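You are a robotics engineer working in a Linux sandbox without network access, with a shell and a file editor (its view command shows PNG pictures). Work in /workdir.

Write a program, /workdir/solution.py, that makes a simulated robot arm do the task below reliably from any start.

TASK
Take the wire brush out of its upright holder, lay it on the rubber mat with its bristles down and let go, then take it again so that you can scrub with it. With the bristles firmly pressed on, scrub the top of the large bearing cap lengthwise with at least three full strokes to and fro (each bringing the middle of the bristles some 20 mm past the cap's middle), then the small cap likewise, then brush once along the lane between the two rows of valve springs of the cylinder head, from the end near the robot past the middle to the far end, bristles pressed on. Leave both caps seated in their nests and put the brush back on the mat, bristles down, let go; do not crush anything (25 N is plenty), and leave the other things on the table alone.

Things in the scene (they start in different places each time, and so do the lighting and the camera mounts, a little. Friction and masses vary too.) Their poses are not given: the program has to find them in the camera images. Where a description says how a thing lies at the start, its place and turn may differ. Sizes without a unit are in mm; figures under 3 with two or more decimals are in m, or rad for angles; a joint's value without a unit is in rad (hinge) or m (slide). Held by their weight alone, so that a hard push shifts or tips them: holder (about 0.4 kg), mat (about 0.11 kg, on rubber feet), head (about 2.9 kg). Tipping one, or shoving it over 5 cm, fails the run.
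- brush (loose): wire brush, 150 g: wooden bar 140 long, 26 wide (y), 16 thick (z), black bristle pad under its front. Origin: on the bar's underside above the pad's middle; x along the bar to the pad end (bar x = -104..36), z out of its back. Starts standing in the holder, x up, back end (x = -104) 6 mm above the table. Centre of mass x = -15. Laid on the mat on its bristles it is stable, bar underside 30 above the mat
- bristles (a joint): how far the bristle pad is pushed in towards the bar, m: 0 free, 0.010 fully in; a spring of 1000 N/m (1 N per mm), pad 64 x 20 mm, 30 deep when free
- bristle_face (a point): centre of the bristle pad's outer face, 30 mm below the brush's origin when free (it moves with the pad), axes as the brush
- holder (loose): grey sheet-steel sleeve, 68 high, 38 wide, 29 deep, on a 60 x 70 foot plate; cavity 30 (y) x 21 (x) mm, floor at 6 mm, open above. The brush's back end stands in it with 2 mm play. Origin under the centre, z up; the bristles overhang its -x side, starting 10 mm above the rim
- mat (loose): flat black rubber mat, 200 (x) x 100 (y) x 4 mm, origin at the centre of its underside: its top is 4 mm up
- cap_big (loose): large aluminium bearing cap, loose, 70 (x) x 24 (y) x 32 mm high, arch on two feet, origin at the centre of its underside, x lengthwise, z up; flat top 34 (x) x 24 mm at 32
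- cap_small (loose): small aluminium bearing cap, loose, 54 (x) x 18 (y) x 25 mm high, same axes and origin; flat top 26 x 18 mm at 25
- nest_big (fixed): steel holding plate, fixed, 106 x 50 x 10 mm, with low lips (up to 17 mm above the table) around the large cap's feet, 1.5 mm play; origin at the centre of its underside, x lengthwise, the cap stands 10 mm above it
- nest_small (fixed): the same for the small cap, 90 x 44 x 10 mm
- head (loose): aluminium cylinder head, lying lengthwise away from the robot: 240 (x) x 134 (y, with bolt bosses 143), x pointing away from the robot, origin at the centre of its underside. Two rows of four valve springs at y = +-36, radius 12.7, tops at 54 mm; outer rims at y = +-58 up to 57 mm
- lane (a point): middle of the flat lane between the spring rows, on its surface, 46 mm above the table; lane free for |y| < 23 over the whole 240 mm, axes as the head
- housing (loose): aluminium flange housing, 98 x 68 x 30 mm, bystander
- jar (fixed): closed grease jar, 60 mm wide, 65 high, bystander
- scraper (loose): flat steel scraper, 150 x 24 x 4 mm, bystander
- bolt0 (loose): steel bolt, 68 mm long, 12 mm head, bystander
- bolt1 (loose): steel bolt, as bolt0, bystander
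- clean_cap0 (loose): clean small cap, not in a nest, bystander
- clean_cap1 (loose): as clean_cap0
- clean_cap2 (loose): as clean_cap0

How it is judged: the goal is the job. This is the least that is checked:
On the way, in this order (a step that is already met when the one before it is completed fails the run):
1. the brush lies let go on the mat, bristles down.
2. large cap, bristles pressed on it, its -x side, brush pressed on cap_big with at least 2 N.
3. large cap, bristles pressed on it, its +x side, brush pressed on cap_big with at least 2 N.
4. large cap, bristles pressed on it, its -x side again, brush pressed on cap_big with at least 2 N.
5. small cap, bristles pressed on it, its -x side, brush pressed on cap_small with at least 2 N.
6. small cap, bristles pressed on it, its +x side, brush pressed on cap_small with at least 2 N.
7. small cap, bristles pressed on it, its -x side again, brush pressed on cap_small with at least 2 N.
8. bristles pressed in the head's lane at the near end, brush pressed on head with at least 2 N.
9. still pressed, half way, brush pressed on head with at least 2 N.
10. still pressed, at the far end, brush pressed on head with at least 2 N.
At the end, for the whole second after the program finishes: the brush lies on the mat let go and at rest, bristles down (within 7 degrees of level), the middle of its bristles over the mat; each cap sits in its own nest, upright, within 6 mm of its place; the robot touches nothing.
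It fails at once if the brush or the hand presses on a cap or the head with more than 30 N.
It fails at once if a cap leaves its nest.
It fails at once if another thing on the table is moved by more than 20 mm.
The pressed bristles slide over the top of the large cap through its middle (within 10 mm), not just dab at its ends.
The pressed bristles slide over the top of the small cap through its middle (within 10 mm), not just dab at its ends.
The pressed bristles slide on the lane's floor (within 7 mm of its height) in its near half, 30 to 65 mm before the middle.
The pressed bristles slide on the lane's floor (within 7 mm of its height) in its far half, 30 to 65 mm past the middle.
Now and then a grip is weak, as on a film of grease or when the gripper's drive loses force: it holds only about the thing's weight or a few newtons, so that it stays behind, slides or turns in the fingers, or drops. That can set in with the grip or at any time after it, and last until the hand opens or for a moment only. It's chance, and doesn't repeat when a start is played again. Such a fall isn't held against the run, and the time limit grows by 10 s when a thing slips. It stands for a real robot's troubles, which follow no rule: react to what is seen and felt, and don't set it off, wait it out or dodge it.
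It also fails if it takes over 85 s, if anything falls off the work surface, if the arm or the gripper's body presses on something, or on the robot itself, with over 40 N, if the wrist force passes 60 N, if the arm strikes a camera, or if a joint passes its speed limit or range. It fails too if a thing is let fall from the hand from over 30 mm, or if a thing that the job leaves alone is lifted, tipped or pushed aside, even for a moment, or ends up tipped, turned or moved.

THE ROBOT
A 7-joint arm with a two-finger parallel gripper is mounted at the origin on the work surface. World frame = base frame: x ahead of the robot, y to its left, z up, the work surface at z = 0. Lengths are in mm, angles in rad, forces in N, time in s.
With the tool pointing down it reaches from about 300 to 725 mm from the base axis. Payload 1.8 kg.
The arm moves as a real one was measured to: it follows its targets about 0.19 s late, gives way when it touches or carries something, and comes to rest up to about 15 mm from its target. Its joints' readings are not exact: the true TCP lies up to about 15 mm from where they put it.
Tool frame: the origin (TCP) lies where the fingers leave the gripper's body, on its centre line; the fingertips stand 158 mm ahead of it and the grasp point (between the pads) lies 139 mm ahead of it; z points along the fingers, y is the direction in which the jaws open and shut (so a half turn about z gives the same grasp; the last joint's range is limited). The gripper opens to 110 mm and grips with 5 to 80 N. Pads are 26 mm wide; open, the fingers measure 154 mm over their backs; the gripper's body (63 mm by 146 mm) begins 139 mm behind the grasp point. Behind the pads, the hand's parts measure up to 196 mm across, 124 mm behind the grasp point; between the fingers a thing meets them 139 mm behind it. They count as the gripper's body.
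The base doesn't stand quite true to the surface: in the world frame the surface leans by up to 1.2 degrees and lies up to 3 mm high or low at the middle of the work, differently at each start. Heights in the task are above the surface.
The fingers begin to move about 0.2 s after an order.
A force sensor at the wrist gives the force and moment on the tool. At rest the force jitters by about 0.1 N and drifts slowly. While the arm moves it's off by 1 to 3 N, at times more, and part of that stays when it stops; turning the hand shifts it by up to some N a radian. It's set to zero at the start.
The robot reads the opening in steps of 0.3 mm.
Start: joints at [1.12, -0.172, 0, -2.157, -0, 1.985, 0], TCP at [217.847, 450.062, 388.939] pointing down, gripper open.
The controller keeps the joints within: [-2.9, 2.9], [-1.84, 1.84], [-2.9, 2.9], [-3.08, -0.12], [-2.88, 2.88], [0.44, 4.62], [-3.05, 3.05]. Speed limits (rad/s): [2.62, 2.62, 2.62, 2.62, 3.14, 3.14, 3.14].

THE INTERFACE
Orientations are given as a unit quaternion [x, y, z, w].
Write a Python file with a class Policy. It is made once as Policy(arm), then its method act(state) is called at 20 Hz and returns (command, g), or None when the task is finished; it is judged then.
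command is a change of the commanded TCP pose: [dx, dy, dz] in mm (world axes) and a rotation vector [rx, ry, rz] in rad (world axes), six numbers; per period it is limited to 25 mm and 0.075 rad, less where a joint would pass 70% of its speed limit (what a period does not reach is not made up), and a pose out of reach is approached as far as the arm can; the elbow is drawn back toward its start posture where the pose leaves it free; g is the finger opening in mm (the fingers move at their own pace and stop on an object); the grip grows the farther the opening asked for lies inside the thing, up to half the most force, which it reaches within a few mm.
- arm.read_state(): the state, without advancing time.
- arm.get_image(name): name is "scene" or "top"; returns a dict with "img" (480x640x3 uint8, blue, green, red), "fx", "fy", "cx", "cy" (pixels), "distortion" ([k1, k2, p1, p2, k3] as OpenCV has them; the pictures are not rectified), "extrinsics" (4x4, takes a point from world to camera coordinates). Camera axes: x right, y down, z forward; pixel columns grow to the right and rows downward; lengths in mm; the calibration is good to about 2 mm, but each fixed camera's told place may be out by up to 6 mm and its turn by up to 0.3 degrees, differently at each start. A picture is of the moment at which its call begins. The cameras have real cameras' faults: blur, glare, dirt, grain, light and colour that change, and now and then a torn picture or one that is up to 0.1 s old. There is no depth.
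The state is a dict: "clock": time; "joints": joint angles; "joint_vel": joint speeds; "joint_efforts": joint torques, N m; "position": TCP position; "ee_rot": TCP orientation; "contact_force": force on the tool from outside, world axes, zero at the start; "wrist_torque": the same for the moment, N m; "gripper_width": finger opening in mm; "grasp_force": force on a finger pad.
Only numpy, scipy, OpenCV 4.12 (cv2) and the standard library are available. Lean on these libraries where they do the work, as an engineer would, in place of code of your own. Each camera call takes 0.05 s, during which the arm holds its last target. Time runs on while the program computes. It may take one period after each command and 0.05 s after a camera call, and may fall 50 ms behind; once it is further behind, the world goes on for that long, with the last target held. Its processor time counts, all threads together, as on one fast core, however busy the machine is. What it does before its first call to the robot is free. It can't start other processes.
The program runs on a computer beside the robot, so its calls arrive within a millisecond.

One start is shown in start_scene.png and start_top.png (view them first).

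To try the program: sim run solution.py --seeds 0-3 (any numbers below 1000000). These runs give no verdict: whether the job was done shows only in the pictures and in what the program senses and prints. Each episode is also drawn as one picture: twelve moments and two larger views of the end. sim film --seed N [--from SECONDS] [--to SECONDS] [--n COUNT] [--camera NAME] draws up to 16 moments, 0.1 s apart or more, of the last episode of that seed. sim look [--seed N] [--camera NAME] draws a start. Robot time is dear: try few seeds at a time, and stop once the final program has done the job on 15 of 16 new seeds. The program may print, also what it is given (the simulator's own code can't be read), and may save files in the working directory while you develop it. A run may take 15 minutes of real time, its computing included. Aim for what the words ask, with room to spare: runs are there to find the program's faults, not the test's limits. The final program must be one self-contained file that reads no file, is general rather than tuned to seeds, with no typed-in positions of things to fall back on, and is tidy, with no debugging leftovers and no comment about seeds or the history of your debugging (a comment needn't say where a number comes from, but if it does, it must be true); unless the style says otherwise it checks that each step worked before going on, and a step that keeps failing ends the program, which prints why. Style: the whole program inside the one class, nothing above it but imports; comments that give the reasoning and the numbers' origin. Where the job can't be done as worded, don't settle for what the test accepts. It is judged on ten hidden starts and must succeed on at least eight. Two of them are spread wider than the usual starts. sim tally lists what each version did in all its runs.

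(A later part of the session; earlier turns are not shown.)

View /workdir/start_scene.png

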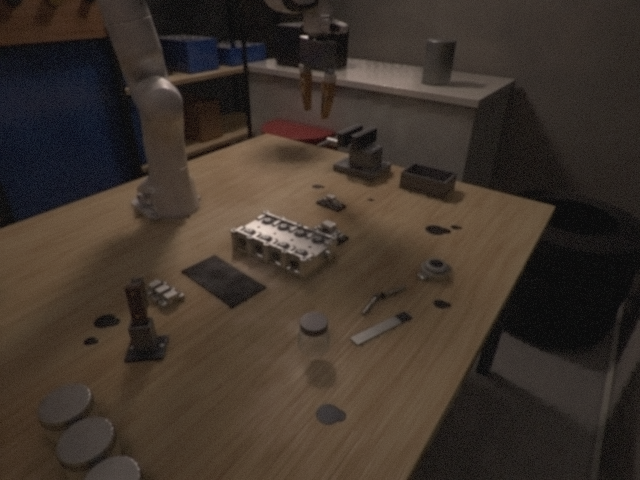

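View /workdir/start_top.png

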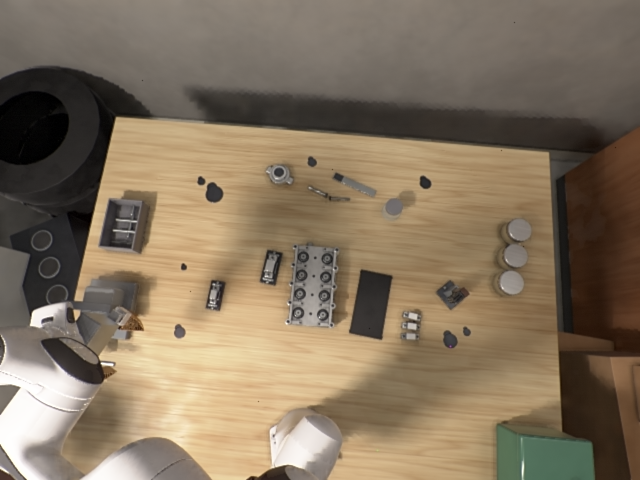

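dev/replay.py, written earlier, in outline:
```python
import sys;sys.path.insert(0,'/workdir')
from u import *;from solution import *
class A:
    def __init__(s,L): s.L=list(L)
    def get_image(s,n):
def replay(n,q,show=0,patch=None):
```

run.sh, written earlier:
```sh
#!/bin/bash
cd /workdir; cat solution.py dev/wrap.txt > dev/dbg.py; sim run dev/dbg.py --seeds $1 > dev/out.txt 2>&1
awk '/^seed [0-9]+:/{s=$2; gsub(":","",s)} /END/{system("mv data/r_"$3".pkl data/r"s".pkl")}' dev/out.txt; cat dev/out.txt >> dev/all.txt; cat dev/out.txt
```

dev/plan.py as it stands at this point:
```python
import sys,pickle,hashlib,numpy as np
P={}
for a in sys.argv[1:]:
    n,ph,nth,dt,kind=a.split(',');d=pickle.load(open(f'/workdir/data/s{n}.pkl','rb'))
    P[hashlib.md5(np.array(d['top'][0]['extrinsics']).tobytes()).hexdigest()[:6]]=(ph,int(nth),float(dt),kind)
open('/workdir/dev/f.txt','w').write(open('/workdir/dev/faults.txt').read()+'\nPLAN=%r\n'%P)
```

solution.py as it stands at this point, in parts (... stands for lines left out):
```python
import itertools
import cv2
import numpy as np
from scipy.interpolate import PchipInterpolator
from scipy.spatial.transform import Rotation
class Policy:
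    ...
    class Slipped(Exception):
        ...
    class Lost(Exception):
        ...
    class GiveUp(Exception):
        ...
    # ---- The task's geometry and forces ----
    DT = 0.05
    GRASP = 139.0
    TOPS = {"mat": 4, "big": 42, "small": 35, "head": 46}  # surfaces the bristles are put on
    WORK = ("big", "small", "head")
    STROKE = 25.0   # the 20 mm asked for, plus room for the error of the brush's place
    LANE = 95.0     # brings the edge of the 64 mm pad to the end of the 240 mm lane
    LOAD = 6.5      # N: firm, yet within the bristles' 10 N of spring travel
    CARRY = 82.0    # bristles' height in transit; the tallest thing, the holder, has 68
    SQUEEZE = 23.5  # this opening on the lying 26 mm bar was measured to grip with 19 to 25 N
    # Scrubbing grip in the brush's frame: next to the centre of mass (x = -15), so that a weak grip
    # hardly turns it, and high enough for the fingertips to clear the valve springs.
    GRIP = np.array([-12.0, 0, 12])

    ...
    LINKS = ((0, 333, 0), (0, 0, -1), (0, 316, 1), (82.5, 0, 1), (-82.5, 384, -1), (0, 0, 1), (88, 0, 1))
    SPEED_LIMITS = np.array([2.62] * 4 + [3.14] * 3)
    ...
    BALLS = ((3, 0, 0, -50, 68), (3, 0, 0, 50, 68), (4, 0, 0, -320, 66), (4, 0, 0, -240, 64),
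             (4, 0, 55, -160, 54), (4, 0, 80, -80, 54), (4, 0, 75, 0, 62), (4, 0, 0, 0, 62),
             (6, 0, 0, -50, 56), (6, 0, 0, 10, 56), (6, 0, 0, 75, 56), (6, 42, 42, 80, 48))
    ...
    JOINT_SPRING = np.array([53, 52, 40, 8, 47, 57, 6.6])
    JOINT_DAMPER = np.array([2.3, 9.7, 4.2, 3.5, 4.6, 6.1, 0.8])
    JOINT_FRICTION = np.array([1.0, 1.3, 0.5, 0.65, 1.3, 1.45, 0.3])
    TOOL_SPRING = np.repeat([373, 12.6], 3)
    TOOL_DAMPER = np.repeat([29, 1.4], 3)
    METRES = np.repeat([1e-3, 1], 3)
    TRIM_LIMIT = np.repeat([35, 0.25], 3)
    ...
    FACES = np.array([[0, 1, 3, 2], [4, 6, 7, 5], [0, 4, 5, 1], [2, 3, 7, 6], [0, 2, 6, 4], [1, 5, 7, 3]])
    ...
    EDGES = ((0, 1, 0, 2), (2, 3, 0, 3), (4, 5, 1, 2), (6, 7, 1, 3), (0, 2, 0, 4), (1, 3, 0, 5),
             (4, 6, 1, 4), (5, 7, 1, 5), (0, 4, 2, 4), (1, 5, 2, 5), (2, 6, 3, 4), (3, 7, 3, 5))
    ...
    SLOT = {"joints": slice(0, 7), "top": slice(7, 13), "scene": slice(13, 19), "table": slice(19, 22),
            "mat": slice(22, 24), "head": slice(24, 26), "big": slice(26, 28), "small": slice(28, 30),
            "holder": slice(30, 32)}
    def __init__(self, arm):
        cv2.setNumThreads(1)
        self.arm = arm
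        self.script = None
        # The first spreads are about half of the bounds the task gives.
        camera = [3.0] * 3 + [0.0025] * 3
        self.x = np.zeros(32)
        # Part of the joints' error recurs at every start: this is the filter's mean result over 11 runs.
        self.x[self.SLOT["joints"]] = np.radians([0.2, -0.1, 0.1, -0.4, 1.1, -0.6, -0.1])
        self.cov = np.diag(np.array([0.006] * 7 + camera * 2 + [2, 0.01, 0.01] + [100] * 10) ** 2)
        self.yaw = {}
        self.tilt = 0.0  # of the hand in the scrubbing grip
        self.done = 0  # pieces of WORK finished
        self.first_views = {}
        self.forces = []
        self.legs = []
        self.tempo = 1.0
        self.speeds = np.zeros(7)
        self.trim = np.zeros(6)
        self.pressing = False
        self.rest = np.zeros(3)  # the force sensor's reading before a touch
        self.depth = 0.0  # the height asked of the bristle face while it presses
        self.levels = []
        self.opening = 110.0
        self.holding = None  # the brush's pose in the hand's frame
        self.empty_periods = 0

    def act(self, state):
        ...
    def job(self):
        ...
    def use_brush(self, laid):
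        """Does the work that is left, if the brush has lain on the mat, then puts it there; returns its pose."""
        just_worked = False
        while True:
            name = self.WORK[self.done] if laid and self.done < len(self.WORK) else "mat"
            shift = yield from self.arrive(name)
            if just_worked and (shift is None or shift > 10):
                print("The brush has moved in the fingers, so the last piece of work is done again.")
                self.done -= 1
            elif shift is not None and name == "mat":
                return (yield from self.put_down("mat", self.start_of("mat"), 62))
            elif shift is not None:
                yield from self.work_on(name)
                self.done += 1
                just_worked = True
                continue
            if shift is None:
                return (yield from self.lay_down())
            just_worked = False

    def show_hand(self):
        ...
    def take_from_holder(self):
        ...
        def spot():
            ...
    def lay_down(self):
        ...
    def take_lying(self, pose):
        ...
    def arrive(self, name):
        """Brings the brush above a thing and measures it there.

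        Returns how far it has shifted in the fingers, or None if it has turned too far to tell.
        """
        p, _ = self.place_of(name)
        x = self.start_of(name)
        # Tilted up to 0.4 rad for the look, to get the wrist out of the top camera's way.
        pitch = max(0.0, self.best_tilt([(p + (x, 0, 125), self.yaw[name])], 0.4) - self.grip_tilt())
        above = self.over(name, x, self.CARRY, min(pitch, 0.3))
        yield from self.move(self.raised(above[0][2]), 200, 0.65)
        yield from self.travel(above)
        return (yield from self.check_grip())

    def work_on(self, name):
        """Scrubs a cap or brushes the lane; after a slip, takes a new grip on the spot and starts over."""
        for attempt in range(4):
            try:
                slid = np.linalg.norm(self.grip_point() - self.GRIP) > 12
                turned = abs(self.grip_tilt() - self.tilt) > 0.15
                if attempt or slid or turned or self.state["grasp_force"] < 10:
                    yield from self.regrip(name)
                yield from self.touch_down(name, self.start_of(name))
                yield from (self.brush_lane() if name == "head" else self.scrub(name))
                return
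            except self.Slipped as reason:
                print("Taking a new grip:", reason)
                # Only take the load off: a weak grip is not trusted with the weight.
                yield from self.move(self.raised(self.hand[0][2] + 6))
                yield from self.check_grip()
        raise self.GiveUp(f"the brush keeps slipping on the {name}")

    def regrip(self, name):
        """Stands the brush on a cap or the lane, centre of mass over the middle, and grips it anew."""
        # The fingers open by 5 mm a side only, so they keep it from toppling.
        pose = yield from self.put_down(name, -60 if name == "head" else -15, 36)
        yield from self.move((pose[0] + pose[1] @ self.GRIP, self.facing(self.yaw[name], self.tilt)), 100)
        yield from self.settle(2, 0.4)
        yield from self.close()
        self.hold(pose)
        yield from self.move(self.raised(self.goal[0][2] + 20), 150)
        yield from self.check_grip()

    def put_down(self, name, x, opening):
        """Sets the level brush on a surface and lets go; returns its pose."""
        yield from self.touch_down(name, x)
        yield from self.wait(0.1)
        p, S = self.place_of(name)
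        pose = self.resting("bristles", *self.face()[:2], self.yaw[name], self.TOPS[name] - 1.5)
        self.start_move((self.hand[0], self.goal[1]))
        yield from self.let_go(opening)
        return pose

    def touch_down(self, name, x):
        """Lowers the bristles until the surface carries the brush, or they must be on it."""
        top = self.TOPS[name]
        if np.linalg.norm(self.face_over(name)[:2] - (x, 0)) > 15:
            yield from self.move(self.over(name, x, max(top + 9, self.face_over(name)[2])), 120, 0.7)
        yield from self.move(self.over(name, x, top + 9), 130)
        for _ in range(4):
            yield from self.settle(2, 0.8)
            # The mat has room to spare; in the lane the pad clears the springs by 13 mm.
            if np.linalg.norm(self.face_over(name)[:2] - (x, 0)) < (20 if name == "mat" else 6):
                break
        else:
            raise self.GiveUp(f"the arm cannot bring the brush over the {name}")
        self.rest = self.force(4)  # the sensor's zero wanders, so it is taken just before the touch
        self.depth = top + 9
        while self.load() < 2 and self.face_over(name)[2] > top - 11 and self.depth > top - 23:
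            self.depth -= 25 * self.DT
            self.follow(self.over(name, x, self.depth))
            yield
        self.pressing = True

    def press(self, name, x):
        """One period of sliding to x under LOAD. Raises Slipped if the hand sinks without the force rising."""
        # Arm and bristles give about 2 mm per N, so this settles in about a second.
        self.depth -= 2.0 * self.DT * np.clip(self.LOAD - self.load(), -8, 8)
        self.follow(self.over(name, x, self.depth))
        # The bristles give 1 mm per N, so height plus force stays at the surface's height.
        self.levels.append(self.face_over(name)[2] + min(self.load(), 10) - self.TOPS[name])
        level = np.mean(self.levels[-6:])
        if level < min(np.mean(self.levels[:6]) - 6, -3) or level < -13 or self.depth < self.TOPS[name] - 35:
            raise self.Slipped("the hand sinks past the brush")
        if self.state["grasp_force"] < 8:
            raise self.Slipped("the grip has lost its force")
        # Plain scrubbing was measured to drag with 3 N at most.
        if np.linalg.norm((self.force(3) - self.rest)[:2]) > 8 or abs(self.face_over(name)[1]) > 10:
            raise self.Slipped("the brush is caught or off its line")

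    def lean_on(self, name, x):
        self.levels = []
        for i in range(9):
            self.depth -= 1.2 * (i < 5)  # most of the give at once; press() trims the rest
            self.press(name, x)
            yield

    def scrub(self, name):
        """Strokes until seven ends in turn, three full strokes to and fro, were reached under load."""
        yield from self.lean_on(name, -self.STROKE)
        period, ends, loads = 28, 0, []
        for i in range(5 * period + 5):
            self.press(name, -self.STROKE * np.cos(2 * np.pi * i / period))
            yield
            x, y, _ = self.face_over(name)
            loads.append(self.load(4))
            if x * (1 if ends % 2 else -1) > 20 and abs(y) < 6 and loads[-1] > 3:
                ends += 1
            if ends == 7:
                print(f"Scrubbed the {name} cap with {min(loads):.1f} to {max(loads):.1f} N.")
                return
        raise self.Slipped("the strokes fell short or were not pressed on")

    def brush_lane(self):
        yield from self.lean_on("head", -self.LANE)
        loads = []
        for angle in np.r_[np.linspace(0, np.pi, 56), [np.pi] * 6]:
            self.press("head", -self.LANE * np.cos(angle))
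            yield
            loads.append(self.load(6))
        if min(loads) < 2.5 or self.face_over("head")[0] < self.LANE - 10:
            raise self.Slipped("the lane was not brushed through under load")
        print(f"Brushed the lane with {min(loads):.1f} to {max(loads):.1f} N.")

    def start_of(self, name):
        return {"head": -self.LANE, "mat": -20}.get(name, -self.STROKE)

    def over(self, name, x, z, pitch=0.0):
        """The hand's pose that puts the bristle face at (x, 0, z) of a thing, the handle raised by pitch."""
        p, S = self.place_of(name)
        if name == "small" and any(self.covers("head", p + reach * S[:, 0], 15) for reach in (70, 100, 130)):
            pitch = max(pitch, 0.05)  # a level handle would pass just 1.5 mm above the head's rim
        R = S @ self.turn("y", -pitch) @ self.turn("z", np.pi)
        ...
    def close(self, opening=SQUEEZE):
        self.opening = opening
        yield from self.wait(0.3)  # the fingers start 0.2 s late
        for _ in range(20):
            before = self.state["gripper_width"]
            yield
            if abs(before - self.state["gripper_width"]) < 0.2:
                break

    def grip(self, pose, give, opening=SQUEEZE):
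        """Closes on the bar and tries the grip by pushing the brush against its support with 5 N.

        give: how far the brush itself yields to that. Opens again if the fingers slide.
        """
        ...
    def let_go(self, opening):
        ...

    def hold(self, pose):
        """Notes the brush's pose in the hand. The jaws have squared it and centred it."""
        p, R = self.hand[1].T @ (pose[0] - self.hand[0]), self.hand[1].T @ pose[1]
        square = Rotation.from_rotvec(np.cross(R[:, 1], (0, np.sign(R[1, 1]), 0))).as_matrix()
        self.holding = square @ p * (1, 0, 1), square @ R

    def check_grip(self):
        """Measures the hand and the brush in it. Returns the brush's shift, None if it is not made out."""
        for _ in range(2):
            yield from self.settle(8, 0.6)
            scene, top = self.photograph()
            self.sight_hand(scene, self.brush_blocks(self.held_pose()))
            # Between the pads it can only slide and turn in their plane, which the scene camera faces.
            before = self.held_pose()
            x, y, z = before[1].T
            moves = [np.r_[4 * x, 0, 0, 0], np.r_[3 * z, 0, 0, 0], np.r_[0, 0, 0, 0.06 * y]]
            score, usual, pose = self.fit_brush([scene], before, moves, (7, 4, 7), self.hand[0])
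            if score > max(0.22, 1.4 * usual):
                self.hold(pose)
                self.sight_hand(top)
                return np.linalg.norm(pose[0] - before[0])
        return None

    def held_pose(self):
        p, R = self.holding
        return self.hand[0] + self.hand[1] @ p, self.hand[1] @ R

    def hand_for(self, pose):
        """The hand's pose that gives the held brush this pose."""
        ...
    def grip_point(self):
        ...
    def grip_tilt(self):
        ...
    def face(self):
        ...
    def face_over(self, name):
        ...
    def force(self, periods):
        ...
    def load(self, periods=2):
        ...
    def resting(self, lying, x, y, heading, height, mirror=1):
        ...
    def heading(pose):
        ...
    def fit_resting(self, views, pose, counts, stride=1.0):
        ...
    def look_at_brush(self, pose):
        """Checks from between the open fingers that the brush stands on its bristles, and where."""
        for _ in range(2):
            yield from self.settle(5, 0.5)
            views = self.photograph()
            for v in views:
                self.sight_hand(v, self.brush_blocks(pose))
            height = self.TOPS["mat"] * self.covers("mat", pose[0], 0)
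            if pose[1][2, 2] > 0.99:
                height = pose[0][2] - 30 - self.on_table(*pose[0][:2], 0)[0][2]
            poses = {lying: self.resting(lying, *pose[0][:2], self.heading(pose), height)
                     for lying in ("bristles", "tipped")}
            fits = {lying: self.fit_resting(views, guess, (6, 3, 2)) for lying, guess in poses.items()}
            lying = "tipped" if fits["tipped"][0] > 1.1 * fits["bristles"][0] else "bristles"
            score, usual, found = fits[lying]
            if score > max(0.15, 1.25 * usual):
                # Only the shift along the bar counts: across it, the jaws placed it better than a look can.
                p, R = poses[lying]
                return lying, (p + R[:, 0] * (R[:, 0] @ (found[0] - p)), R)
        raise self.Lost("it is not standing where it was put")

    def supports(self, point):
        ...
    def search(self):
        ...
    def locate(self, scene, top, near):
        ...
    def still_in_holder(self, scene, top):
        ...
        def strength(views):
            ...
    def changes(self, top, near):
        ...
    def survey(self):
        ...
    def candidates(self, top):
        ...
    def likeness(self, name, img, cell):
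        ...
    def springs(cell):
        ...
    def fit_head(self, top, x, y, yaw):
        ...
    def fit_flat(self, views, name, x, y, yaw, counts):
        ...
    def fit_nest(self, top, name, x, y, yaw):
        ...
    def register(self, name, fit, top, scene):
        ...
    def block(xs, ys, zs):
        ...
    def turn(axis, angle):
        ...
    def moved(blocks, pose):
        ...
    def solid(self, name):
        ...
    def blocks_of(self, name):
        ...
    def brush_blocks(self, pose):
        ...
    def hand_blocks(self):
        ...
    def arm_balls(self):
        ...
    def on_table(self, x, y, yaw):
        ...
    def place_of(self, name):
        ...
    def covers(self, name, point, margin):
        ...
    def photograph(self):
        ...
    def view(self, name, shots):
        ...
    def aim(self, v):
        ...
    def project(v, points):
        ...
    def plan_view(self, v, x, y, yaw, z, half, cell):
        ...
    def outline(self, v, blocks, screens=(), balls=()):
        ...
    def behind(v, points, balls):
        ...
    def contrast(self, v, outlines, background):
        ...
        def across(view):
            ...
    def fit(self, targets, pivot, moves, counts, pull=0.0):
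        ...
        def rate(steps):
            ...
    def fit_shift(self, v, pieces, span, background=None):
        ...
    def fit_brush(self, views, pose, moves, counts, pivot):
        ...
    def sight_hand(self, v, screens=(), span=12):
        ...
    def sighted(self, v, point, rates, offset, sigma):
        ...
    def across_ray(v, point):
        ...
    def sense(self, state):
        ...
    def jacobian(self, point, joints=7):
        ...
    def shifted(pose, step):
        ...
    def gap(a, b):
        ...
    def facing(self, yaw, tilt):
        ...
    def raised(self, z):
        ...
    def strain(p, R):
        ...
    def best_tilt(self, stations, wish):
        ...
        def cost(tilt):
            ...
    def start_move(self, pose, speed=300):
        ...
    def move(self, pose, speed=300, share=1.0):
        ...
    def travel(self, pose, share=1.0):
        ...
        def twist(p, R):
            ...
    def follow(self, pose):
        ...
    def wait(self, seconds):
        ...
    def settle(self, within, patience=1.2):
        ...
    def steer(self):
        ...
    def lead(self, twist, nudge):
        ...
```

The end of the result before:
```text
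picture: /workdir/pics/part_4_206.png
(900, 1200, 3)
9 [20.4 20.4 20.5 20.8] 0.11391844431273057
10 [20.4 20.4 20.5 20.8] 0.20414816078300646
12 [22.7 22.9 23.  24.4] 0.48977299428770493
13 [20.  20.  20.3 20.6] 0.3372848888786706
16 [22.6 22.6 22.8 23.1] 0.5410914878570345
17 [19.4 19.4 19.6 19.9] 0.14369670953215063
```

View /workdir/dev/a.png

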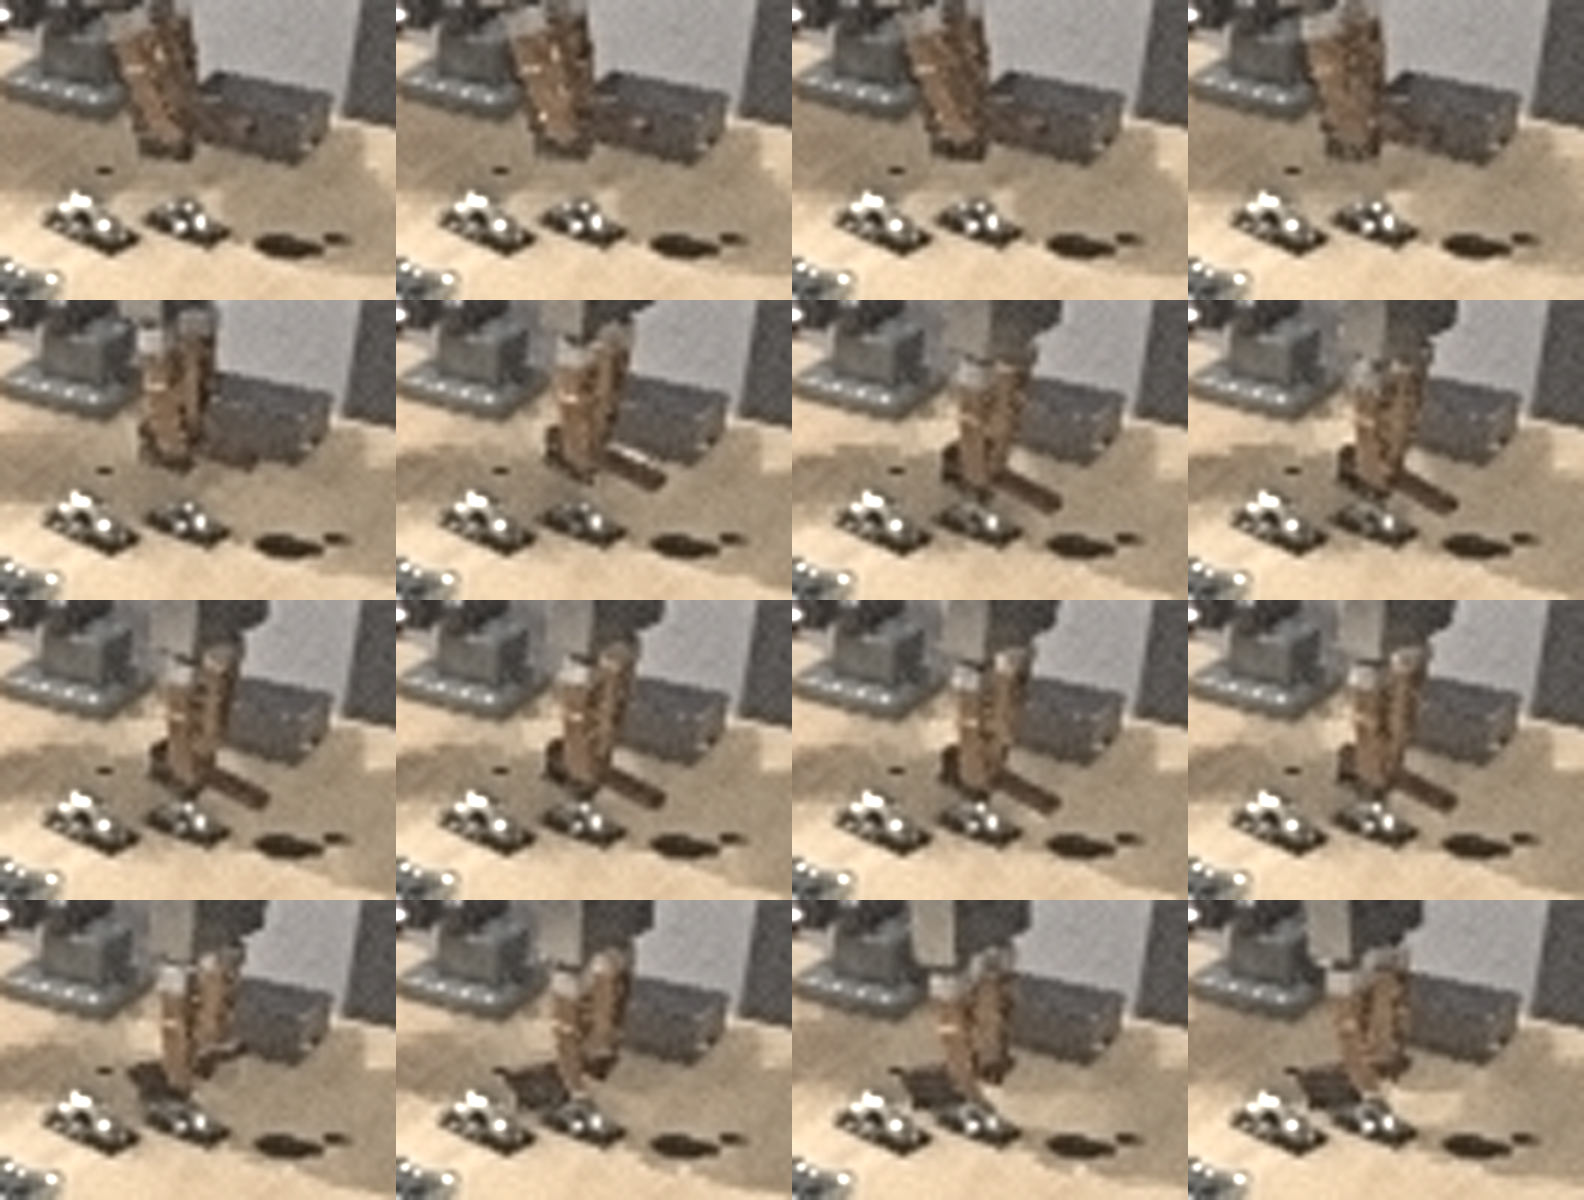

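```bash
cd /workdir/dev; python3 - <<'E'
import pickle,numpy as np
np.set_printoptions(precision=1,suppress=True,linewidth=220)
for n in [9,10,11,12,13,15,16,17]:
    L=pickle.load(open(f'../data/r{n}.pkl','rb'))['log'];seg=[];out=[]
    for l in L:
        if l['holding'] and l['g']==23.5: seg.append(l['grasp_force'])
        elif seg:
            out.append('%.1f:%.2f-%.2f(%d)'%(seg[0],min(seg)/seg[0],max(seg)/seg[0],len(seg)));seg=[]
    print(n,out)
for n in [13,16,17]:
    L=pickle.load(open(f'../data/r{n}.pkl','rb'))['log']
    for i in range(1,len(L)):
        if 'lean_on' in L[i]['phase'] and 'lean_on' not in L[i-1]['phase']:
            F=np.array([l['contact_force'][2] for l in L]);print(n,F[i-1:i+16]-F[i-14:i-10].mean())
E
```

```text
9 ['27.5:0.94-1.03(67)', '21.1:0.96-1.02(650)']
10 ['28.1:0.99-1.03(68)', '21.0:0.97-1.02(650)']
11 ['26.3:0.55-1.03(66)', '19.9:1.00-1.11(238)', '19.1:1.00-1.04(561)']
12 ['20.1:0.00-1.09(182)', '24.7:0.92-1.01(572)']
13 ['20.7:0.96-1.02(621)']
15 ['28.5:0.68-1.00(8)', '26.0:0.37-1.01(61)', '20.0:1.00-1.10(567)', '18.6:1.00-1.02(205)']
16 ['24.4:1.00-1.04(67)', '22.8:0.99-1.06(613)']
17 ['19.2:0.00-1.03(27)', '19.4:1.00-1.03(617)']
13 [1.7 2.4 2.4 3.1 3.4 3.7 4.4 4.6 4.4 4.8 4.9 4.8 4.7 4.3 4.5 4.3 3.4]
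13 [2.2 3.  3.3 3.8 4.7 5.1 5.6 6.3 5.5 5.5 5.4 4.7 4.3 4.3 4.4 4.4 5.7]
13 [1.8 2.6 2.6 3.3 4.  4.4 4.8 5.1 4.8 5.3 4.8 4.7 4.8 4.8 4.6 4.6 4.6]
16 [2.1 2.8 2.9 3.3 3.7 4.1 4.7 5.  5.  5.  5.2 5.  4.9 4.7 4.7 4.5 3.5]
16 [2.5 3.  3.6 3.9 4.  4.5 5.  6.  5.5 5.5 5.4 5.2 5.  4.9 4.8 4.8 4.6]
16 [1.5 2.8 3.  3.8 4.6 5.2 5.5 6.  5.  5.5 4.8 4.5 4.  3.6 3.7 4.  4.4]
17 [1.8 2.9 3.3 4.2 4.7 5.2 5.6 5.8 4.9 5.8 5.1 5.1 4.9 4.7 4.8 4.8 4.7]
17 [1.8 2.6 2.9 3.8 4.  4.6 4.8 5.6 5.1 5.3 5.8 5.4 5.4 5.4 5.  4.4 4.1]
17 [2.1 2.7 3.3 3.7 4.  4.4 5.6 6.3 5.4 5.5 5.  4.6 4.4 4.1 3.9 4.4 4.9]
```

```bash
cd /workdir && cp solution.py dev/v12.py && python3 - <<'E'
s=open('solution.py').read()
def rep(a,b):
    global s
    assert s.count(a)==1,a
    s=s.replace(a,b)
rep('''        self.levels = []
        self.opening = 110.0
''','''        self.levels = []
        self.opening = 110.0
        self.firm = 0.0  # the grip's force when the fingers had closed
''')
rep('''if attempt or slid or turned or self.state["grasp_force"] < 10:''','''if attempt or slid or turned or self.grip_faded():''')
rep('''                yield from self.move(self.raised(self.hand[0][2] + 6))
                yield from self.check_grip()
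''','''                yield from self.move(self.raised(self.hand[0][2] + 6))
                yield from self.check_grip(slipped=True)
''')
rep('''        pose = yield from self.put_down(name, -60 if name == "head" else -15, 36)
''','''        pose = yield from self.put_down(name, 36)
''')
rep('''self.put_down("mat", self.start_of("mat"), 62)''','''self.put_down("mat", 62)''')
rep('''    def put_down(self, name, x, opening):
        """Sets the level brush on a surface and lets go; returns its pose."""
        yield from self.touch_down(name, x)
        yield from self.wait(0.1)
        p, S = self.place_of(name)
''','''    def put_down(self, name, opening):
        """Sets the level brush on a surface and lets go; returns its pose."""
        yield from self.touch_down(name)
        yield from self.wait(0.1)
''')
rep('''    def touch_down(self, name, x):
        """Lowers the bristles until the surface carries the brush, or they must be on it."""
        top = self.TOPS[name]
''','''    def touch_down(self, name):
        """Lowers the bristles until the surface carries the brush, or they must be on it."""
        x, top = self.START[name], self.TOPS[name]
''')
rep('''                yield from self.touch_down(name, self.start_of(name))
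''','''                yield from self.touch_down(name)
                yield from self.lean_on(name)
''')
rep('''        x = self.start_of(name)
''','''        x = self.START[name]
''')
rep('''    def start_of(self, name):
        return {"head": -self.LANE, "mat": -20}.get(name, -self.STROKE)

''','')
rep('''    LOAD = 6.5 ''','''    # Where the bristles are set down. On a cap this puts grip and centre of mass over its middle.
    START = {"mat": -20, "big": -14, "small": -14, "head": -LANE}
    LOAD = 6.5 ''')
rep('''        if self.state["grasp_force"] < 8:
''','''        if self.grip_faded():
''')
rep('''    def lean_on(self, name, x):
        self.levels = []
        for i in range(9):
            self.depth -= 1.2 * (i < 5)  # most of the give at once; press() trims the rest
            self.press(name, x)
            yield
''','''    def lean_on(self, name):
        """Builds up the load before any sliding, so that a weak grip shows while the brush stands safely."""
        self.levels = []
        for i in range(32):
            self.depth -= 1.2 * (i < 7)  # most of the give at once; press() trims the rest
            self.press(name, self.START[name])
            yield
            if i >= 7 and self.load() > 5.3:
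                return
        raise self.Slipped("the grip does not carry the load")
''')
rep('''        yield from self.lean_on(name, -self.STROKE)
        period, ends, loads = 28, 0, []
        for i in range(5 * period + 5):
            self.press(name, -self.STROKE * np.cos(2 * np.pi * i / period))
''','''        ends, loads = 0, []
        # A stroke to and fro takes 28 periods; two are kept in reserve.
        strokes = -self.STROKE * np.cos(2 * np.pi * np.arange(5 * 28 + 5) / 28)
        for target in np.r_[np.linspace(self.START[name], -self.STROKE, 5), strokes]:
            self.press(name, target)
''')
rep('''        yield from self.lean_on("head", -self.LANE)
''','')
rep('''            if abs(before - self.state["gripper_width"]) < 0.2:
                break
''','''            if abs(before - self.state["gripper_width"]) < 0.2:
                break
        self.firm = self.state["grasp_force"]

    def grip_faded(self):
        """A sound grip was measured to keep 92% of its force or more; weak ones kept 70% or less."""
        return self.state["grasp_force"] < max(10, 0.8 * self.firm)
''')
rep('''    def check_grip(self):
''','''    def check_grip(self, slipped=False):
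''')
rep('''            score, usual, pose = self.fit_brush([scene], before, moves, (7, 4, 7), self.hand[0])
''','''            # A stroke of 50 mm can slide the fingers as far along the bar.
            counts = (14, 5, 12) if slipped else (7, 4, 7)
            score, usual, pose = self.fit_brush([scene], before, moves, counts, self.hand[0])
''')
open('solution.py','w').write(s)
w=open('dev/wrap.txt').read()
w=w.replace("""def touch_down(s, name, x):
        yield from super().touch_down(name, x);""","""def touch_down(s, name):
        x = s.START[name]; yield from super().touch_down(name);""").replace("def lean_on(s, name, x)","def lean_on(s, name)").replace("yield from super().lean_on(name, x)","yield from super().lean_on(name); s.note(' ~lean', len(s.rec))")
open('dev/wrap.txt','w').write(w)
E
cd dev; cat > wide.py <<'E'
from replay import *
import time
rng=np.random.default_rng(0);res={}
for n in [9,10,11,12,13,15,16,17]:
    d=pickle.load(open(f'../data/r{n}.pkl','rb'));P=Policy(A(d['first']));P.survey()
    for L in d['looks']:
        if not L['holding']: continue
        a=next(l for l in d['log'] if l['clock']>L['state']['clock']);P.x=a['x'].copy();P.sense(L['state']);P.holding=a['holding']
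        sc=P.view('scene',[i for m,i in L['shots'] if m=='scene']);true=P.held_pose()
        for dx,dp in((0,0),(20,.3),(-20,-.3),(45,.5),(-45,-.5),(45,-.5),(-45,.5)):
            R=Rotation.from_rotvec(dp*true[1][:,1]).as_matrix();h=P.hand[0]
            b=(h+R@(true[0]+dx*true[1][:,0]-h),R@true[1]);x,y,z=b[1].T
            t=time.process_time()
            s,u,p=P.fit_brush([sc],b,[np.r_[4*x,0,0,0],np.r_[3*z,0,0,0],np.r_[0,0,0,.06*y]],(14,5,12),h)
            t=time.process_time()-t
            e=np.linalg.norm(p[0]-true[0]);ok=s>max(.22,1.4*u)
            res.setdefault((dx,dp),[]).append((e if ok else np.nan))
for k,v in res.items(): v=np.array(v);print(k,len(v),'good',(v<8).sum(),'none',np.isnan(v).sum(),'wrong',(v>=8).sum())
print(t)
E
python3 wide.py
```

```text
(0, 0) 38 good 38 none 0 wrong 0
(20, 0.3) 38 good 38 none 0 wrong 0
(-20, -0.3) 38 good 38 none 0 wrong 0
(45, 0.5) 38 good 31 none 0 wrong 7
(-45, -0.5) 38 good 35 none 0 wrong 3
(45, -0.5) 38 good 28 none 0 wrong 10
(-45, 0.5) 38 good 25 none 0 wrong 13
0.5347584869999906
```

```bash
cd /workdir/dev; python3 - <<'E'
s=open('wide.py').read()
s=s.replace("            t=time.process_time()-t\n","""            x,y,z=p[1].T
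            s,u,p=P.fit_brush([sc],p,[np.r_[4*x,0,0,0],np.r_[3*z,0,0,0],np.r_[0,0,0,.06*y]],(7,4,7),h)
            t=time.process_time()-t
""").replace("[np.r_[4*x,0,0,0],np.r_[3*z,0,0,0],np.r_[0,0,0,.06*y]],(14,5,12)","1.5*np.array([np.r_[4*x,0,0,0],np.r_[3*z,0,0,0],np.r_[0,0,0,.06*y]]),(9,3,8)")
open('wide2.py','w').write(s)
E
python3 wide2.py
```

```text
(0, 0) 38 good 38 none 0 wrong 0
(20, 0.3) 38 good 38 none 0 wrong 0
(-20, -0.3) 38 good 38 none 0 wrong 0
(45, 0.5) 38 good 36 none 1 wrong 1
(-45, -0.5) 38 good 36 none 0 wrong 2
(45, -0.5) 38 good 26 none 0 wrong 12
(-45, 0.5) 38 good 33 none 0 wrong 5
0.2848301880000008
```

```bash
cd /workdir && python3 - <<'E'
s=open('solution.py').read()
a=s.index("        for _ in range(2):\n            yield from self.settle(8, 0.6)");b=s.index("            if score > max(0.22")
s=s[:a]+'''        for wide in (slipped or self.grip_faded(), True):
            yield from self.settle(8, 0.6)
            scene, top = self.photograph()
            self.sight_hand(scene, self.brush_blocks(self.held_pose()))
            before = self.held_pose()
            # A stroke of 50 mm can slide slipping fingers as far along the bar.
            guess = self.fit_held(scene, before, (9, 3, 8), 1.5)[2] if wide else before
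            score, usual, pose = self.fit_held(scene, guess, (7, 4, 7))
'''+s[b:]
s=s.replace('''    def held_pose(self):''','''    def fit_held(self, scene, pose, counts, stride=1.0):
        """Between the pads the brush can only slide and turn in their plane, which the scene camera faces."""
        x, y, z = pose[1].T
        moves = [np.r_[4 * x, 0, 0, 0], np.r_[3 * z, 0, 0, 0], np.r_[0, 0, 0, 0.06 * y]]
        return self.fit_brush([scene], pose, stride * np.array(moves), counts, self.hand[0])

    def held_pose(self):''')
open('solution.py','w').write(s)
f=open('dev/faults.txt').read()
f=f.replace("grasp_force=22.0","grasp_force=s.firm")
open('dev/faults.txt','w').write(f)
E
cd dev; python3 plan.py 9,touch_down,2,0.3,grease 10,scrub,2,1.2,grease; ./run.sh 9-10 dev/f.txt | grep -v '~hand'
```

```text
seed 9: ran (61.53 s, 0.38 s of it while the program computed)
  peaks (forces smoothed over 0.04 s; joint_speed as a share of its limit): {'wrist_N': 8.18, 'joint_speed': 0.5}
  printed:
    0.72  > show_hand
    4.27  > take_from_holder
    10.42  > lay_down
    15.12  > look_at_brush
    15.72  ~brush [ 6.5 -0.4 -0. ] [0.  0.  0.6] 0.46 0.27
    15.72  ~brush [-1.5 -0.5  0.6] [-0.4 -0.  -0.9] 0.39 0.28
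    15.72  > take_lying
    18.22  > use_brush/arrive
    21.32  ~brush [-0.8  0.   0.5] [0. 0. 0.] 0.56 0.26
    23.37  ~touch big [ 1.2  0.2 -3.8] 2.38
    23.77  ~lean 8
    Scrubbed the big cap with 4.7 to 6.9 N.
    29.67 WORK big x -24.97 28.84 |y| 2.20 F [4.7 6.2 7.3] lev -1.21 -3.09 grip 20.59 [-10.6  -0.   10.6]
    31.92  ~brush [-0.  -0.   2.6] [0. 0. 0.] 0.53 0.26
    32.02 FAULT grease
    33.77  ~touch small [0.7 0.1 0.3] 2.43
    Taking a new grip: the grip does not carry the load
    36.47  ~brush [2.2 0.  2.4] [ 0.  -0.8  0. ] 0.58 0.21
    36.47  ~brush [0. 0. 0.] [0. 0. 0.] 0.57 0.28
    38.38  ~touch small [ 0.7  0.4 -1.2] 2.21
    40.83  ~brush [-1.6 -0.   5.8] [-0.  -1.7  0. ] 0.56 0.27
    42.08  ~touch small [0.7 1.2 3.8] 2.48
    42.48  ~lean 8
    Scrubbed the small cap with 4.6 to 6.9 N.
    46.98 WORK small x -24.76 27.60 |y| 1.99 F [4.4 6.  7. ] lev 6.57 5.08 grip 20.27 [-10.    0.    7.1]
    49.33  ~brush [ 0.6  0.  -6.3] [-0.   1.7  0. ] 0.59 0.28
    50.83  ~touch head [ 0.2 -0.1 -0.5] 2.27
    51.23  ~lean 8
    Brushed the lane with 5.0 to 6.6 N.
    54.33 WORK head x -89.13 96.78 |y| 1.68 F [4.7 5.6 6.8] lev 1.79 -0.19 grip 20.10 [-11.  -0.  13.]
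    56.68  ~brush [ 0.2  0.  -0.3] [-0.   1.7  0. ] 0.50 0.24
    58.68  ~touch mat [ 0.3 -0.3 -0.1] 2.14
    59.18  > look_at_brush
    59.48  ~brush [ 2.8  0.8 -0. ] [0.  0.  1.4] 0.44 0.24
    59.48  ~brush [12.9  6.7 -5.4] [1.3 0.  3. ] 0.35 0.22
    59.48  > 
    Done: the brush stands on the mat.
    END 60.2 0345ae [ 0.1 -0.2  0.2 -0.3  1.  -0.7 -0.1] [-0.4 -0.1 -0.2]
seed 10: ran (61.88 s, 0.42 s of it while the program computed)
  peaks (forces smoothed over 0.04 s; joint_speed as a share of its limit): {'wrist_N': 7.56, 'joint_speed': 0.57}
  printed:
    0.72  > show_hand
    4.32  > take_from_holder
    10.07  > lay_down
    14.82  > look_at_brush
    15.52  ~brush [ 4.   1.7 -0. ] [ 0.  -0.   1.4] 0.44 0.28
    15.52  ~brush [-3.6 -2.5  1.5] [-1.1  0.  -2.5] 0.41 0.29
    15.52  > take_lying
    17.47  > use_brush/arrive
    20.47  ~brush [-0.4  0.  -1.4] [ 0.   1.7 -0. ] 0.47 0.23
    22.37  ~touch big [ 1.6 -0.4 -1.3] 2.42
    22.77  ~lean 8
    Scrubbed the big cap with 4.8 to 6.8 N.
    27.27 WORK big x -25.06 27.08 |y| 3.05 F [4.7 6.  7.1] lev 0.79 -1.58 grip 19.92 [-12.1  -0.   12.6]
    29.47  ~brush [-0.6  0.   3. ] [0. 0. 0.] 0.43 0.22
    31.67  ~touch small [ 1.   0.8 -1.3] 2.63
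    32.07  ~lean 8
    33.27 FAULT grease
    Taking a new grip: the hand sinks past the brush
    34.97  ~brush [-2.2  0.   8.2] [0.  0.8 0. ] 0.51 0.17
    34.97  ~brush [ 0.6  0.  -0. ] [0. 0. 0.] 0.52 0.23
    36.67  ~touch small [ 1.2  0.9 -2.8] 2.43
    39.42  ~brush [-0.3  0.   1.7] [-0.   1.2 -0. ] 0.44 0.21
    40.52  ~touch small [0.6 0.  1.2] 2.44
    40.92  ~lean 8
    Scrubbed the small cap with 4.4 to 7.0 N.
    46.83 WORK small x -24.93 29.10 |y| 3.46 F [4.2 6.2 7.1] lev 4.02 0.99 grip 20.00 [-12.6  -0.   10.9]
    49.48  ~brush [ 1.4  0.  -2.3] [ 0.  -1.2 -0. ] 0.54 0.25
    51.17  ~touch head [ 0.9 -0.2 -0.9] 2.56
    51.58  ~lean 8
    Brushed the lane with 5.4 to 6.4 N.
    54.67 WORK head x -88.97 96.50 |y| 1.57 F [4.9 5.9 6.6] lev 1.88 0.91 grip 20.19 [-13.8   0.   13.4]
    57.12  ~brush [ 0.2  0.  -1.5] [-0.   1.7 -0. ] 0.47 0.23
    59.02  ~touch mat [-0.2  0.8 -0.7] 2.60
    59.52  > look_at_brush
    59.83  ~brush [ 0.5 -0.6 -0. ] [ 0.  -0.   0.4] 0.44 0.26
    59.83  ~brush [-5.5 -3.3  2.3] [-1.1  0.  -2.5] 0.36 0.26
    59.83  > 
    Done: the brush stands on the mat.
    END 60.6 95f2cc [ 0.2 -0.  -0.1 -0.3  0.9 -0.4 -0.1] [-0.7 -0.4  0.5]
seed 9 drawn, picture: /workdir/pics/film_57_9.png
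seed 10 drawn, picture: /workdir/pics/film_57_10.png
2 run
```

```bash
cd /workdir && sed -i 's/np.linspace(self.START\[name\], -self.STROKE, 5), strokes/np.linspace(self.START[name], -self.STROKE, 5), [-self.STROKE] * 2, strokes/; s/A sound grip was measured to keep 92% of its force or more; weak ones kept 70% or less./A sound scrubbing grip was measured to keep over 90% of its force; weak grips kept under 70%./' solution.py; cd dev; python3 - <<'E'
import pickle,numpy as np
np.set_printoptions(precision=1,suppress=True,linewidth=220)
for n in [11,15]:
    L=pickle.load(open(f'../data/r{n}.pkl','rb'))['log']
    i=min((i for i,l in enumerate(L) if l['holding'] and l['g']==23.5 and l['clock']<16),key=lambda i:L[i]['grasp_force'])
    for l in L[i-4:i+5]:print(n,'%.2f'%l['clock'],l['phase'],l['hand'][0],l['contact_force'],l['g'],'%.1f %.1f'%(l['gripper_width'],l['grasp_force']))
E
cd ..; sed -n 120,385p solution.py
```

```text
11 9.28 take_from_holder [ 416.2 -410.1  125.5] [-0.8  0.8  1. ] 23.5 24.8 16.0
11 9.32 take_from_holder [ 416.3 -410.1  125.5] [-0.4  0.8 -0.3] 23.5 24.8 14.7
11 9.38 take_from_holder [ 416.2 -410.1  125.6] [-0.1  1.1 -1.2] 23.5 24.8 14.5
11 9.43 take_from_holder [ 415.4 -409.9  126.2] [-0.4  1.1 -2.1] 23.5 24.8 14.5
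11 9.47 take_from_holder [ 414.7 -409.8  128.1] [-0.   1.  -2.7] 23.5 24.8 14.5
11 9.53 take_from_holder [ 414.3 -409.9  131.2] [-0.2  0.7 -3.2] 23.5 24.8 16.4
11 9.57 take_from_holder [ 414.  -410.1  135.2] [-0.7  0.4 -2.4] 23.5 24.2 21.3
11 9.62 take_from_holder [ 414.1 -410.2  140.2] [-0.8  0.9 -2.6] 23.5 24.2 22.7
11 9.68 take_from_holder [ 414.4 -410.2  146. ] [ 0.2  1.1 -2.4] 23.5 23.9 23.1
15 12.73 lay_down [ 564.3 -335.6  210.5] [ 1.1 -1.5 -1.3] 23.5 24.2 26.3
15 12.78 lay_down [ 565.2 -332.9  209.2] [ 0.9 -1.2 -1.6] 23.5 24.2 26.3
15 12.83 lay_down [ 566.4 -328.8  208.1] [ 0.6 -1.5 -2.1] 23.5 24.2 26.3
15 12.88 lay_down [ 568.1 -323.5  207.4] [ 0.4 -2.3 -2.3] 23.5 24.8 16.7
15 12.93 lay_down [ 570.3 -316.5  207.2] [ 1.5 -2.6 -1.9] 23.5 25.3 9.7
15 12.98 lay_down [ 573.4 -307.7  207.3] [ 0.3 -2.5 -1.8] 23.5 24.5 19.0
15 13.03 lay_down [ 577.1 -297.   207.5] [ 0.9 -2.5 -0.7] 23.5 24.2 22.2
15 13.08 lay_down [ 581.6 -284.6  207.8] [ 0.3 -2.8 -0.9] 23.5 24.2 23.1
15 13.13 lay_down [ 586.6 -270.8  208.2] [ 0.3 -1.9 -0.1] 23.5 23.9 23.3
            print("Giving up:", reason)
            return None
        return self.steer(), self.opening

    # ================================ The job ================================

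    def job(self):
        self.survey()
        yield
        yield from self.show_hand()
        lying, pose, laid = "holder", None, False
        for _ in range(10):
            try:
                if lying == "holder":
                    yield from self.take_from_holder()
                    pose = yield from self.lay_down()
                elif lying in ("side", "back"):
                    # Righting it would take a level hand, whose body would be in the table.
                    raise self.GiveUp("the brush has fallen over and cannot be righted")
                lying, pose = yield from self.look_at_brush(pose)
                if lying == "bristles" and self.covers("mat", pose[0], -12):
                    laid = True
                    if self.done == len(self.WORK):
                        yield from self.move(self.raised(self.hand[0][2] + 70), 250)
                        print("Done: the brush stands on the mat.")
                        return
                yield from self.take_lying(pose)
                pose = yield from self.use_brush(laid)
                lying = "bristles"
            except self.Lost as reason:
                print("Looking for the brush:", reason)
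                lying, pose = yield from self.search()
        raise self.GiveUp("the brush keeps getting away")

    def use_brush(self, laid):
        """Does the work that is left, if the brush has lain on the mat, then puts it there; returns its pose."""
        just_worked = False
        while True:
            name = self.WORK[self.done] if laid and self.done < len(self.WORK) else "mat"
            shift = yield from self.arrive(name)
            if just_worked and (shift is None or shift > 10):
                print("The brush has moved in the fingers, so the last piece of work is done again.")
                self.done -= 1
            elif shift is not None and name == "mat":
                return (yield from self.put_down("mat", 62))
            elif shift is not None:
                yield from self.work_on(name)
                self.done += 1
                just_worked = True
                continue
            if shift is None:
                return (yield from self.lay_down())
            just_worked = False

    def show_hand(self):
        """Tilts the hand next to the holder so that both cameras see it, and learns where it is."""
        spot = self.place_of("holder")[0] * (0.92, 0.92, 0) + (0, 0, 200)
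        heading = np.arctan2(spot[1], spot[0])
        self.opening = 76.0
        yield from self.move((spot, self.facing(heading, self.best_tilt([(spot, heading)], 0.7))), 330)
        for _ in range(3):
            yield from self.settle(12)
            if all([self.sight_hand(v, self.blocks_of("holder"), 24) for v in self.photograph()]):
                return
        print("The hand was not seen by both cameras; going on with what was seen.")

    def take_from_holder(self):
        """Grips the bar's sides near the top, from above: a far holder is out of reach otherwise."""
        def spot():
            # x = 17 on the bar, which leans towards its bristles in the sleeve.
            p, R = self.place_of("holder")
            return p + R @ (-6.5, 0, 127)

        yaw = self.yaw["holder"]
        R = self.facing(yaw, self.best_tilt([(spot() + (0, 0, 90), yaw)], -0.17))
        self.opening = 76.0
        yield from self.move((spot() - 60 * R[:, 2], R), share=0.75)
        for _ in range(3):
            yield from self.move((spot(), R), 150)
            yield from self.settle(6)
            for v in self.photograph():
                self.sight_hand(v, self.blocks_of("holder"))
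            yield from self.move((spot(), R))
            yield from self.settle(1.5)
            p, S = self.place_of("holder")
            standing = p + S @ (-13, 0, 110), S @ self.turn("y", -np.pi / 2 - 0.07)
            # Here the same opening was measured to grip about 6 N harder; half a mm takes that off.
            if (yield from self.grip(standing, 0, self.SQUEEZE + 0.5)):
                # The handle stands 62 mm deep in the sleeve.
                yield from self.move((spot() + 90 * S[:, 2], R), 140)
                return
        raise self.GiveUp("no firm grip on the brush in its holder")

    def lay_down(self):
        """Lays a brush that hangs handle down on its bristles and lets go; returns its likely pose.

        The hand cannot turn a quarter turn this near the table, so the brush turns in a light grip
        instead: the handle's end, then the pad's edge, trails on the mat. The path is flatter than
        the arcs about these two edges, so that they are always pulled and never jam.
        """
        p, S = self.place_of("mat")
        yaw = self.yaw["mat"]
        along = self.grip_point()[0]
        path = np.array([(44, 0, 128), (22, 0, 115), (0, 0, 98), (-20, 0, 75), (-32, 0, 59), (-58, 0, 40)]) @ S.T + p
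        first, last = self.best_tilt([(path[0], yaw)], 0.35), self.best_tilt([(path[-1], yaw)], 0.25)
        if self.goal[0][2] < 190:
            yield from self.move(self.raised(205), 200, 0.7)
        yield from self.move((path[0] + (0, 0, 78), self.facing(yaw, first)), 250, 0.75)
        yield from self.move((path[0], self.facing(yaw, first)), 170, 0.6)
        # Down to about 8 N: the grip was measured to fall by 12 N per mm of opening.
        self.opening = min(25.3, self.opening + max(0.0, self.state["grasp_force"] - 8) / 12)
        yield from self.wait(0.3)
        self.pressing = True
        curve = PchipInterpolator(np.linspace(0, 1, len(path)), path)
        for u in (1 - np.cos(np.linspace(0, np.pi, 40))) / 2:
            self.follow((curve(u), self.facing(yaw, first + u * (last - first))))
            yield
        # The arm gives way to the grip's friction, so go on until the bar is about level.
        for _ in range(20):
            if self.hand[0][2] < path[-1][2] + 7:
                break
            self.follow((self.goal[0] + S @ (-1.0, 0, -0.8), self.goal[1]))
            yield
        pose = self.resting("bristles", *(self.hand[0] + (along - 3) * S[:, 0])[:2], yaw, self.TOPS["mat"])
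        self.start_move((np.r_[self.hand[0][:2], path[-1][2] + 6], self.goal[1]))
        yield from self.let_go(62)
        return pose

    def take_lying(self, pose):
        """Grips a brush that lies on its bristles, at a tilt that keeps all the work within reach."""
        spot = pose[0] + pose[1] @ self.GRIP
        yaw = self.heading(pose)
        stations = [(spot, yaw)]
        for name, ends in (("big", (-25, 25)), ("small", (-25, 25)), ("head", (-self.LANE, self.LANE)), ("mat", (-20,))):
            p, S = self.place_of(name)
            stations += [(p + S @ (x + 12, 0, self.TOPS[name] + 42), self.yaw[name]) for x in ends]
        self.tilt = self.best_tilt(stations, 0.25)
        grasp = spot, self.facing(yaw, self.tilt)
        if np.linalg.norm(spot - self.hand[0]) > 50:
            yield from self.travel((spot + (0, 0, 90), grasp[1]), 0.85)
        for _ in range(3):
            yield from self.move(grasp, 100)
            yield from self.settle(1.5, 0.8)
            if (yield from self.grip(pose, 6)):
                return
        raise self.Lost("no firm grip on it")

    def arrive(self, name):
        """Brings the brush above a thing and measures it there.

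        Returns how far it has shifted in the fingers, or None if it has turned too far to tell.
        """
        p, _ = self.place_of(name)
        x = self.START[name]
        # Tilted up to 0.4 rad for the look, to get the wrist out of the top camera's way.
        pitch = max(0.0, self.best_tilt([(p + (x, 0, 125), self.yaw[name])], 0.4) - self.grip_tilt())
        above = self.over(name, x, self.CARRY, min(pitch, 0.3))
        yield from self.move(self.raised(above[0][2]), 200, 0.65)
        yield from self.travel(above)
        return (yield from self.check_grip())

    def work_on(self, name):
        """Scrubs a cap or brushes the lane; after a slip, takes a new grip on the spot and starts over."""
        for attempt in range(4):
            try:
                slid = np.linalg.norm(self.grip_point() - self.GRIP) > 12
                turned = abs(self.grip_tilt() - self.tilt) > 0.15
                if attempt or slid or turned or self.grip_faded():
                    yield from self.regrip(name)
                yield from self.touch_down(name)
                yield from self.lean_on(name)
                yield from (self.brush_lane() if name == "head" else self.scrub(name))
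                return
            except self.Slipped as reason:
                print("Taking a new grip:", reason)
                # Only take the load off: a weak grip is not trusted with the weight.
                yield from self.move(self.raised(self.hand[0][2] + 6))
                yield from self.check_grip(slipped=True)
        raise self.GiveUp(f"the brush keeps slipping on the {name}")

    def regrip(self, name):
        """Stands the brush on a cap or the lane, centre of mass over the middle, and grips it anew."""
        # The fingers open by 5 mm a side only, so they keep it from toppling.
        pose = yield from self.put_down(name, 36)
        yield from self.move((pose[0] + pose[1] @ self.GRIP, self.facing(self.yaw[name], self.tilt)), 100)
        yield from self.settle(2, 0.4)
        yield from self.close()
        self.hold(pose)
        yield from self.move(self.raised(self.goal[0][2] + 20), 150)
        yield from self.check_grip()

    def put_down(self, name, opening):
        """Sets the level brush on a surface and lets go; returns its pose."""
        yield from self.touch_down(name)
        yield from self.wait(0.1)
        pose = self.resting("bristles", *self.face()[:2], self.yaw[name], self.TOPS[name] - 1.5)
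        self.start_move((self.hand[0], self.goal[1]))
        yield from self.let_go(opening)
        return pose

    def touch_down(self, name):
        """Lowers the bristles until the surface carries the brush, or they must be on it."""
        x, top = self.START[name], self.TOPS[name]
        if np.linalg.norm(self.face_over(name)[:2] - (x, 0)) > 15:
            yield from self.move(self.over(name, x, max(top + 9, self.face_over(name)[2])), 120, 0.7)
        yield from self.move(self.over(name, x, top + 9), 130)
        for _ in range(4):
            yield from self.settle(2, 0.8)
            # The mat has room to spare; in the lane the pad clears the springs by 13 mm.
            if np.linalg.norm(self.face_over(name)[:2] - (x, 0)) < (20 if name == "mat" else 6):
                break
        else:
            raise self.GiveUp(f"the arm cannot bring the brush over the {name}")
        self.rest = self.force(4)  # the sensor's zero wanders, so it is taken just before the touch
        self.depth = top + 9
        while self.load() < 2 and self.face_over(name)[2] > top - 11 and self.depth > top - 23:
            self.depth -= 25 * self.DT
            self.follow(self.over(name, x, self.depth))
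            yield
        self.pressing = True

    def press(self, name, x):
        """One period of sliding to x under LOAD. Raises Slipped if the hand sinks without the force rising."""
        # Arm and bristles give about 2 mm per N, so this settles in about a second.
        self.depth -= 2.0 * self.DT * np.clip(self.LOAD - self.load(), -8, 8)
        self.follow(self.over(name, x, self.depth))
        # The bristles give 1 mm per N, so height plus force stays at the surface's height.
        self.levels.append(self.face_over(name)[2] + min(self.load(), 10) - self.TOPS[name])
        level = np.mean(self.levels[-6:])
        if level < min(np.mean(self.levels[:6]) - 6, -3) or level < -13 or self.depth < self.TOPS[name] - 35:
            raise self.Slipped("the hand sinks past the brush")
        if self.grip_faded():
            raise self.Slipped("the grip has lost its force")
        # Plain scrubbing was measured to drag with 3 N at most.
        if np.linalg.norm((self.force(3) - self.rest)[:2]) > 8 or abs(self.face_over(name)[1]) > 10:
            raise self.Slipped("the brush is caught or off its line")

    def lean_on(self, name):
        """Builds up the load before any sliding, so that a weak grip shows while the brush stands safely."""
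        self.levels = []
        for i in range(32):
            self.depth -= 1.2 * (i < 7)  # most of the give at once; press() trims the rest
            self.press(name, self.START[name])
            yield
            if i >= 7 and self.load() > 5.3:
                return
        raise self.Slipped("the grip does not carry the load")

    def scrub(self, name):
        """Strokes until seven ends in turn, three full strokes to and fro, were reached under load."""
        ends, loads = 0, []
        # A stroke to and fro takes 28 periods; two are kept in reserve.
        strokes = -self.STROKE * np.cos(2 * np.pi * np.arange(5 * 28 + 5) / 28)
        for target in np.r_[np.linspace(self.START[name], -self.STROKE, 5), [-self.STROKE] * 2, strokes]:
            self.press(name, target)
            yield
            x, y, _ = self.face_over(name)
            loads.append(self.load(4))
            if x * (1 if ends % 2 else -1) > 20 and abs(y) < 6 and loads[-1] > 3:
                ends += 1
            if ends == 7:
                print(f"Scrubbed the {name} cap with {min(loads):.1f} to {max(loads):.1f} N.")
                return
        raise self.Slipped("the strokes fell short or were not pressed on")

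    def brush_lane(self):
```

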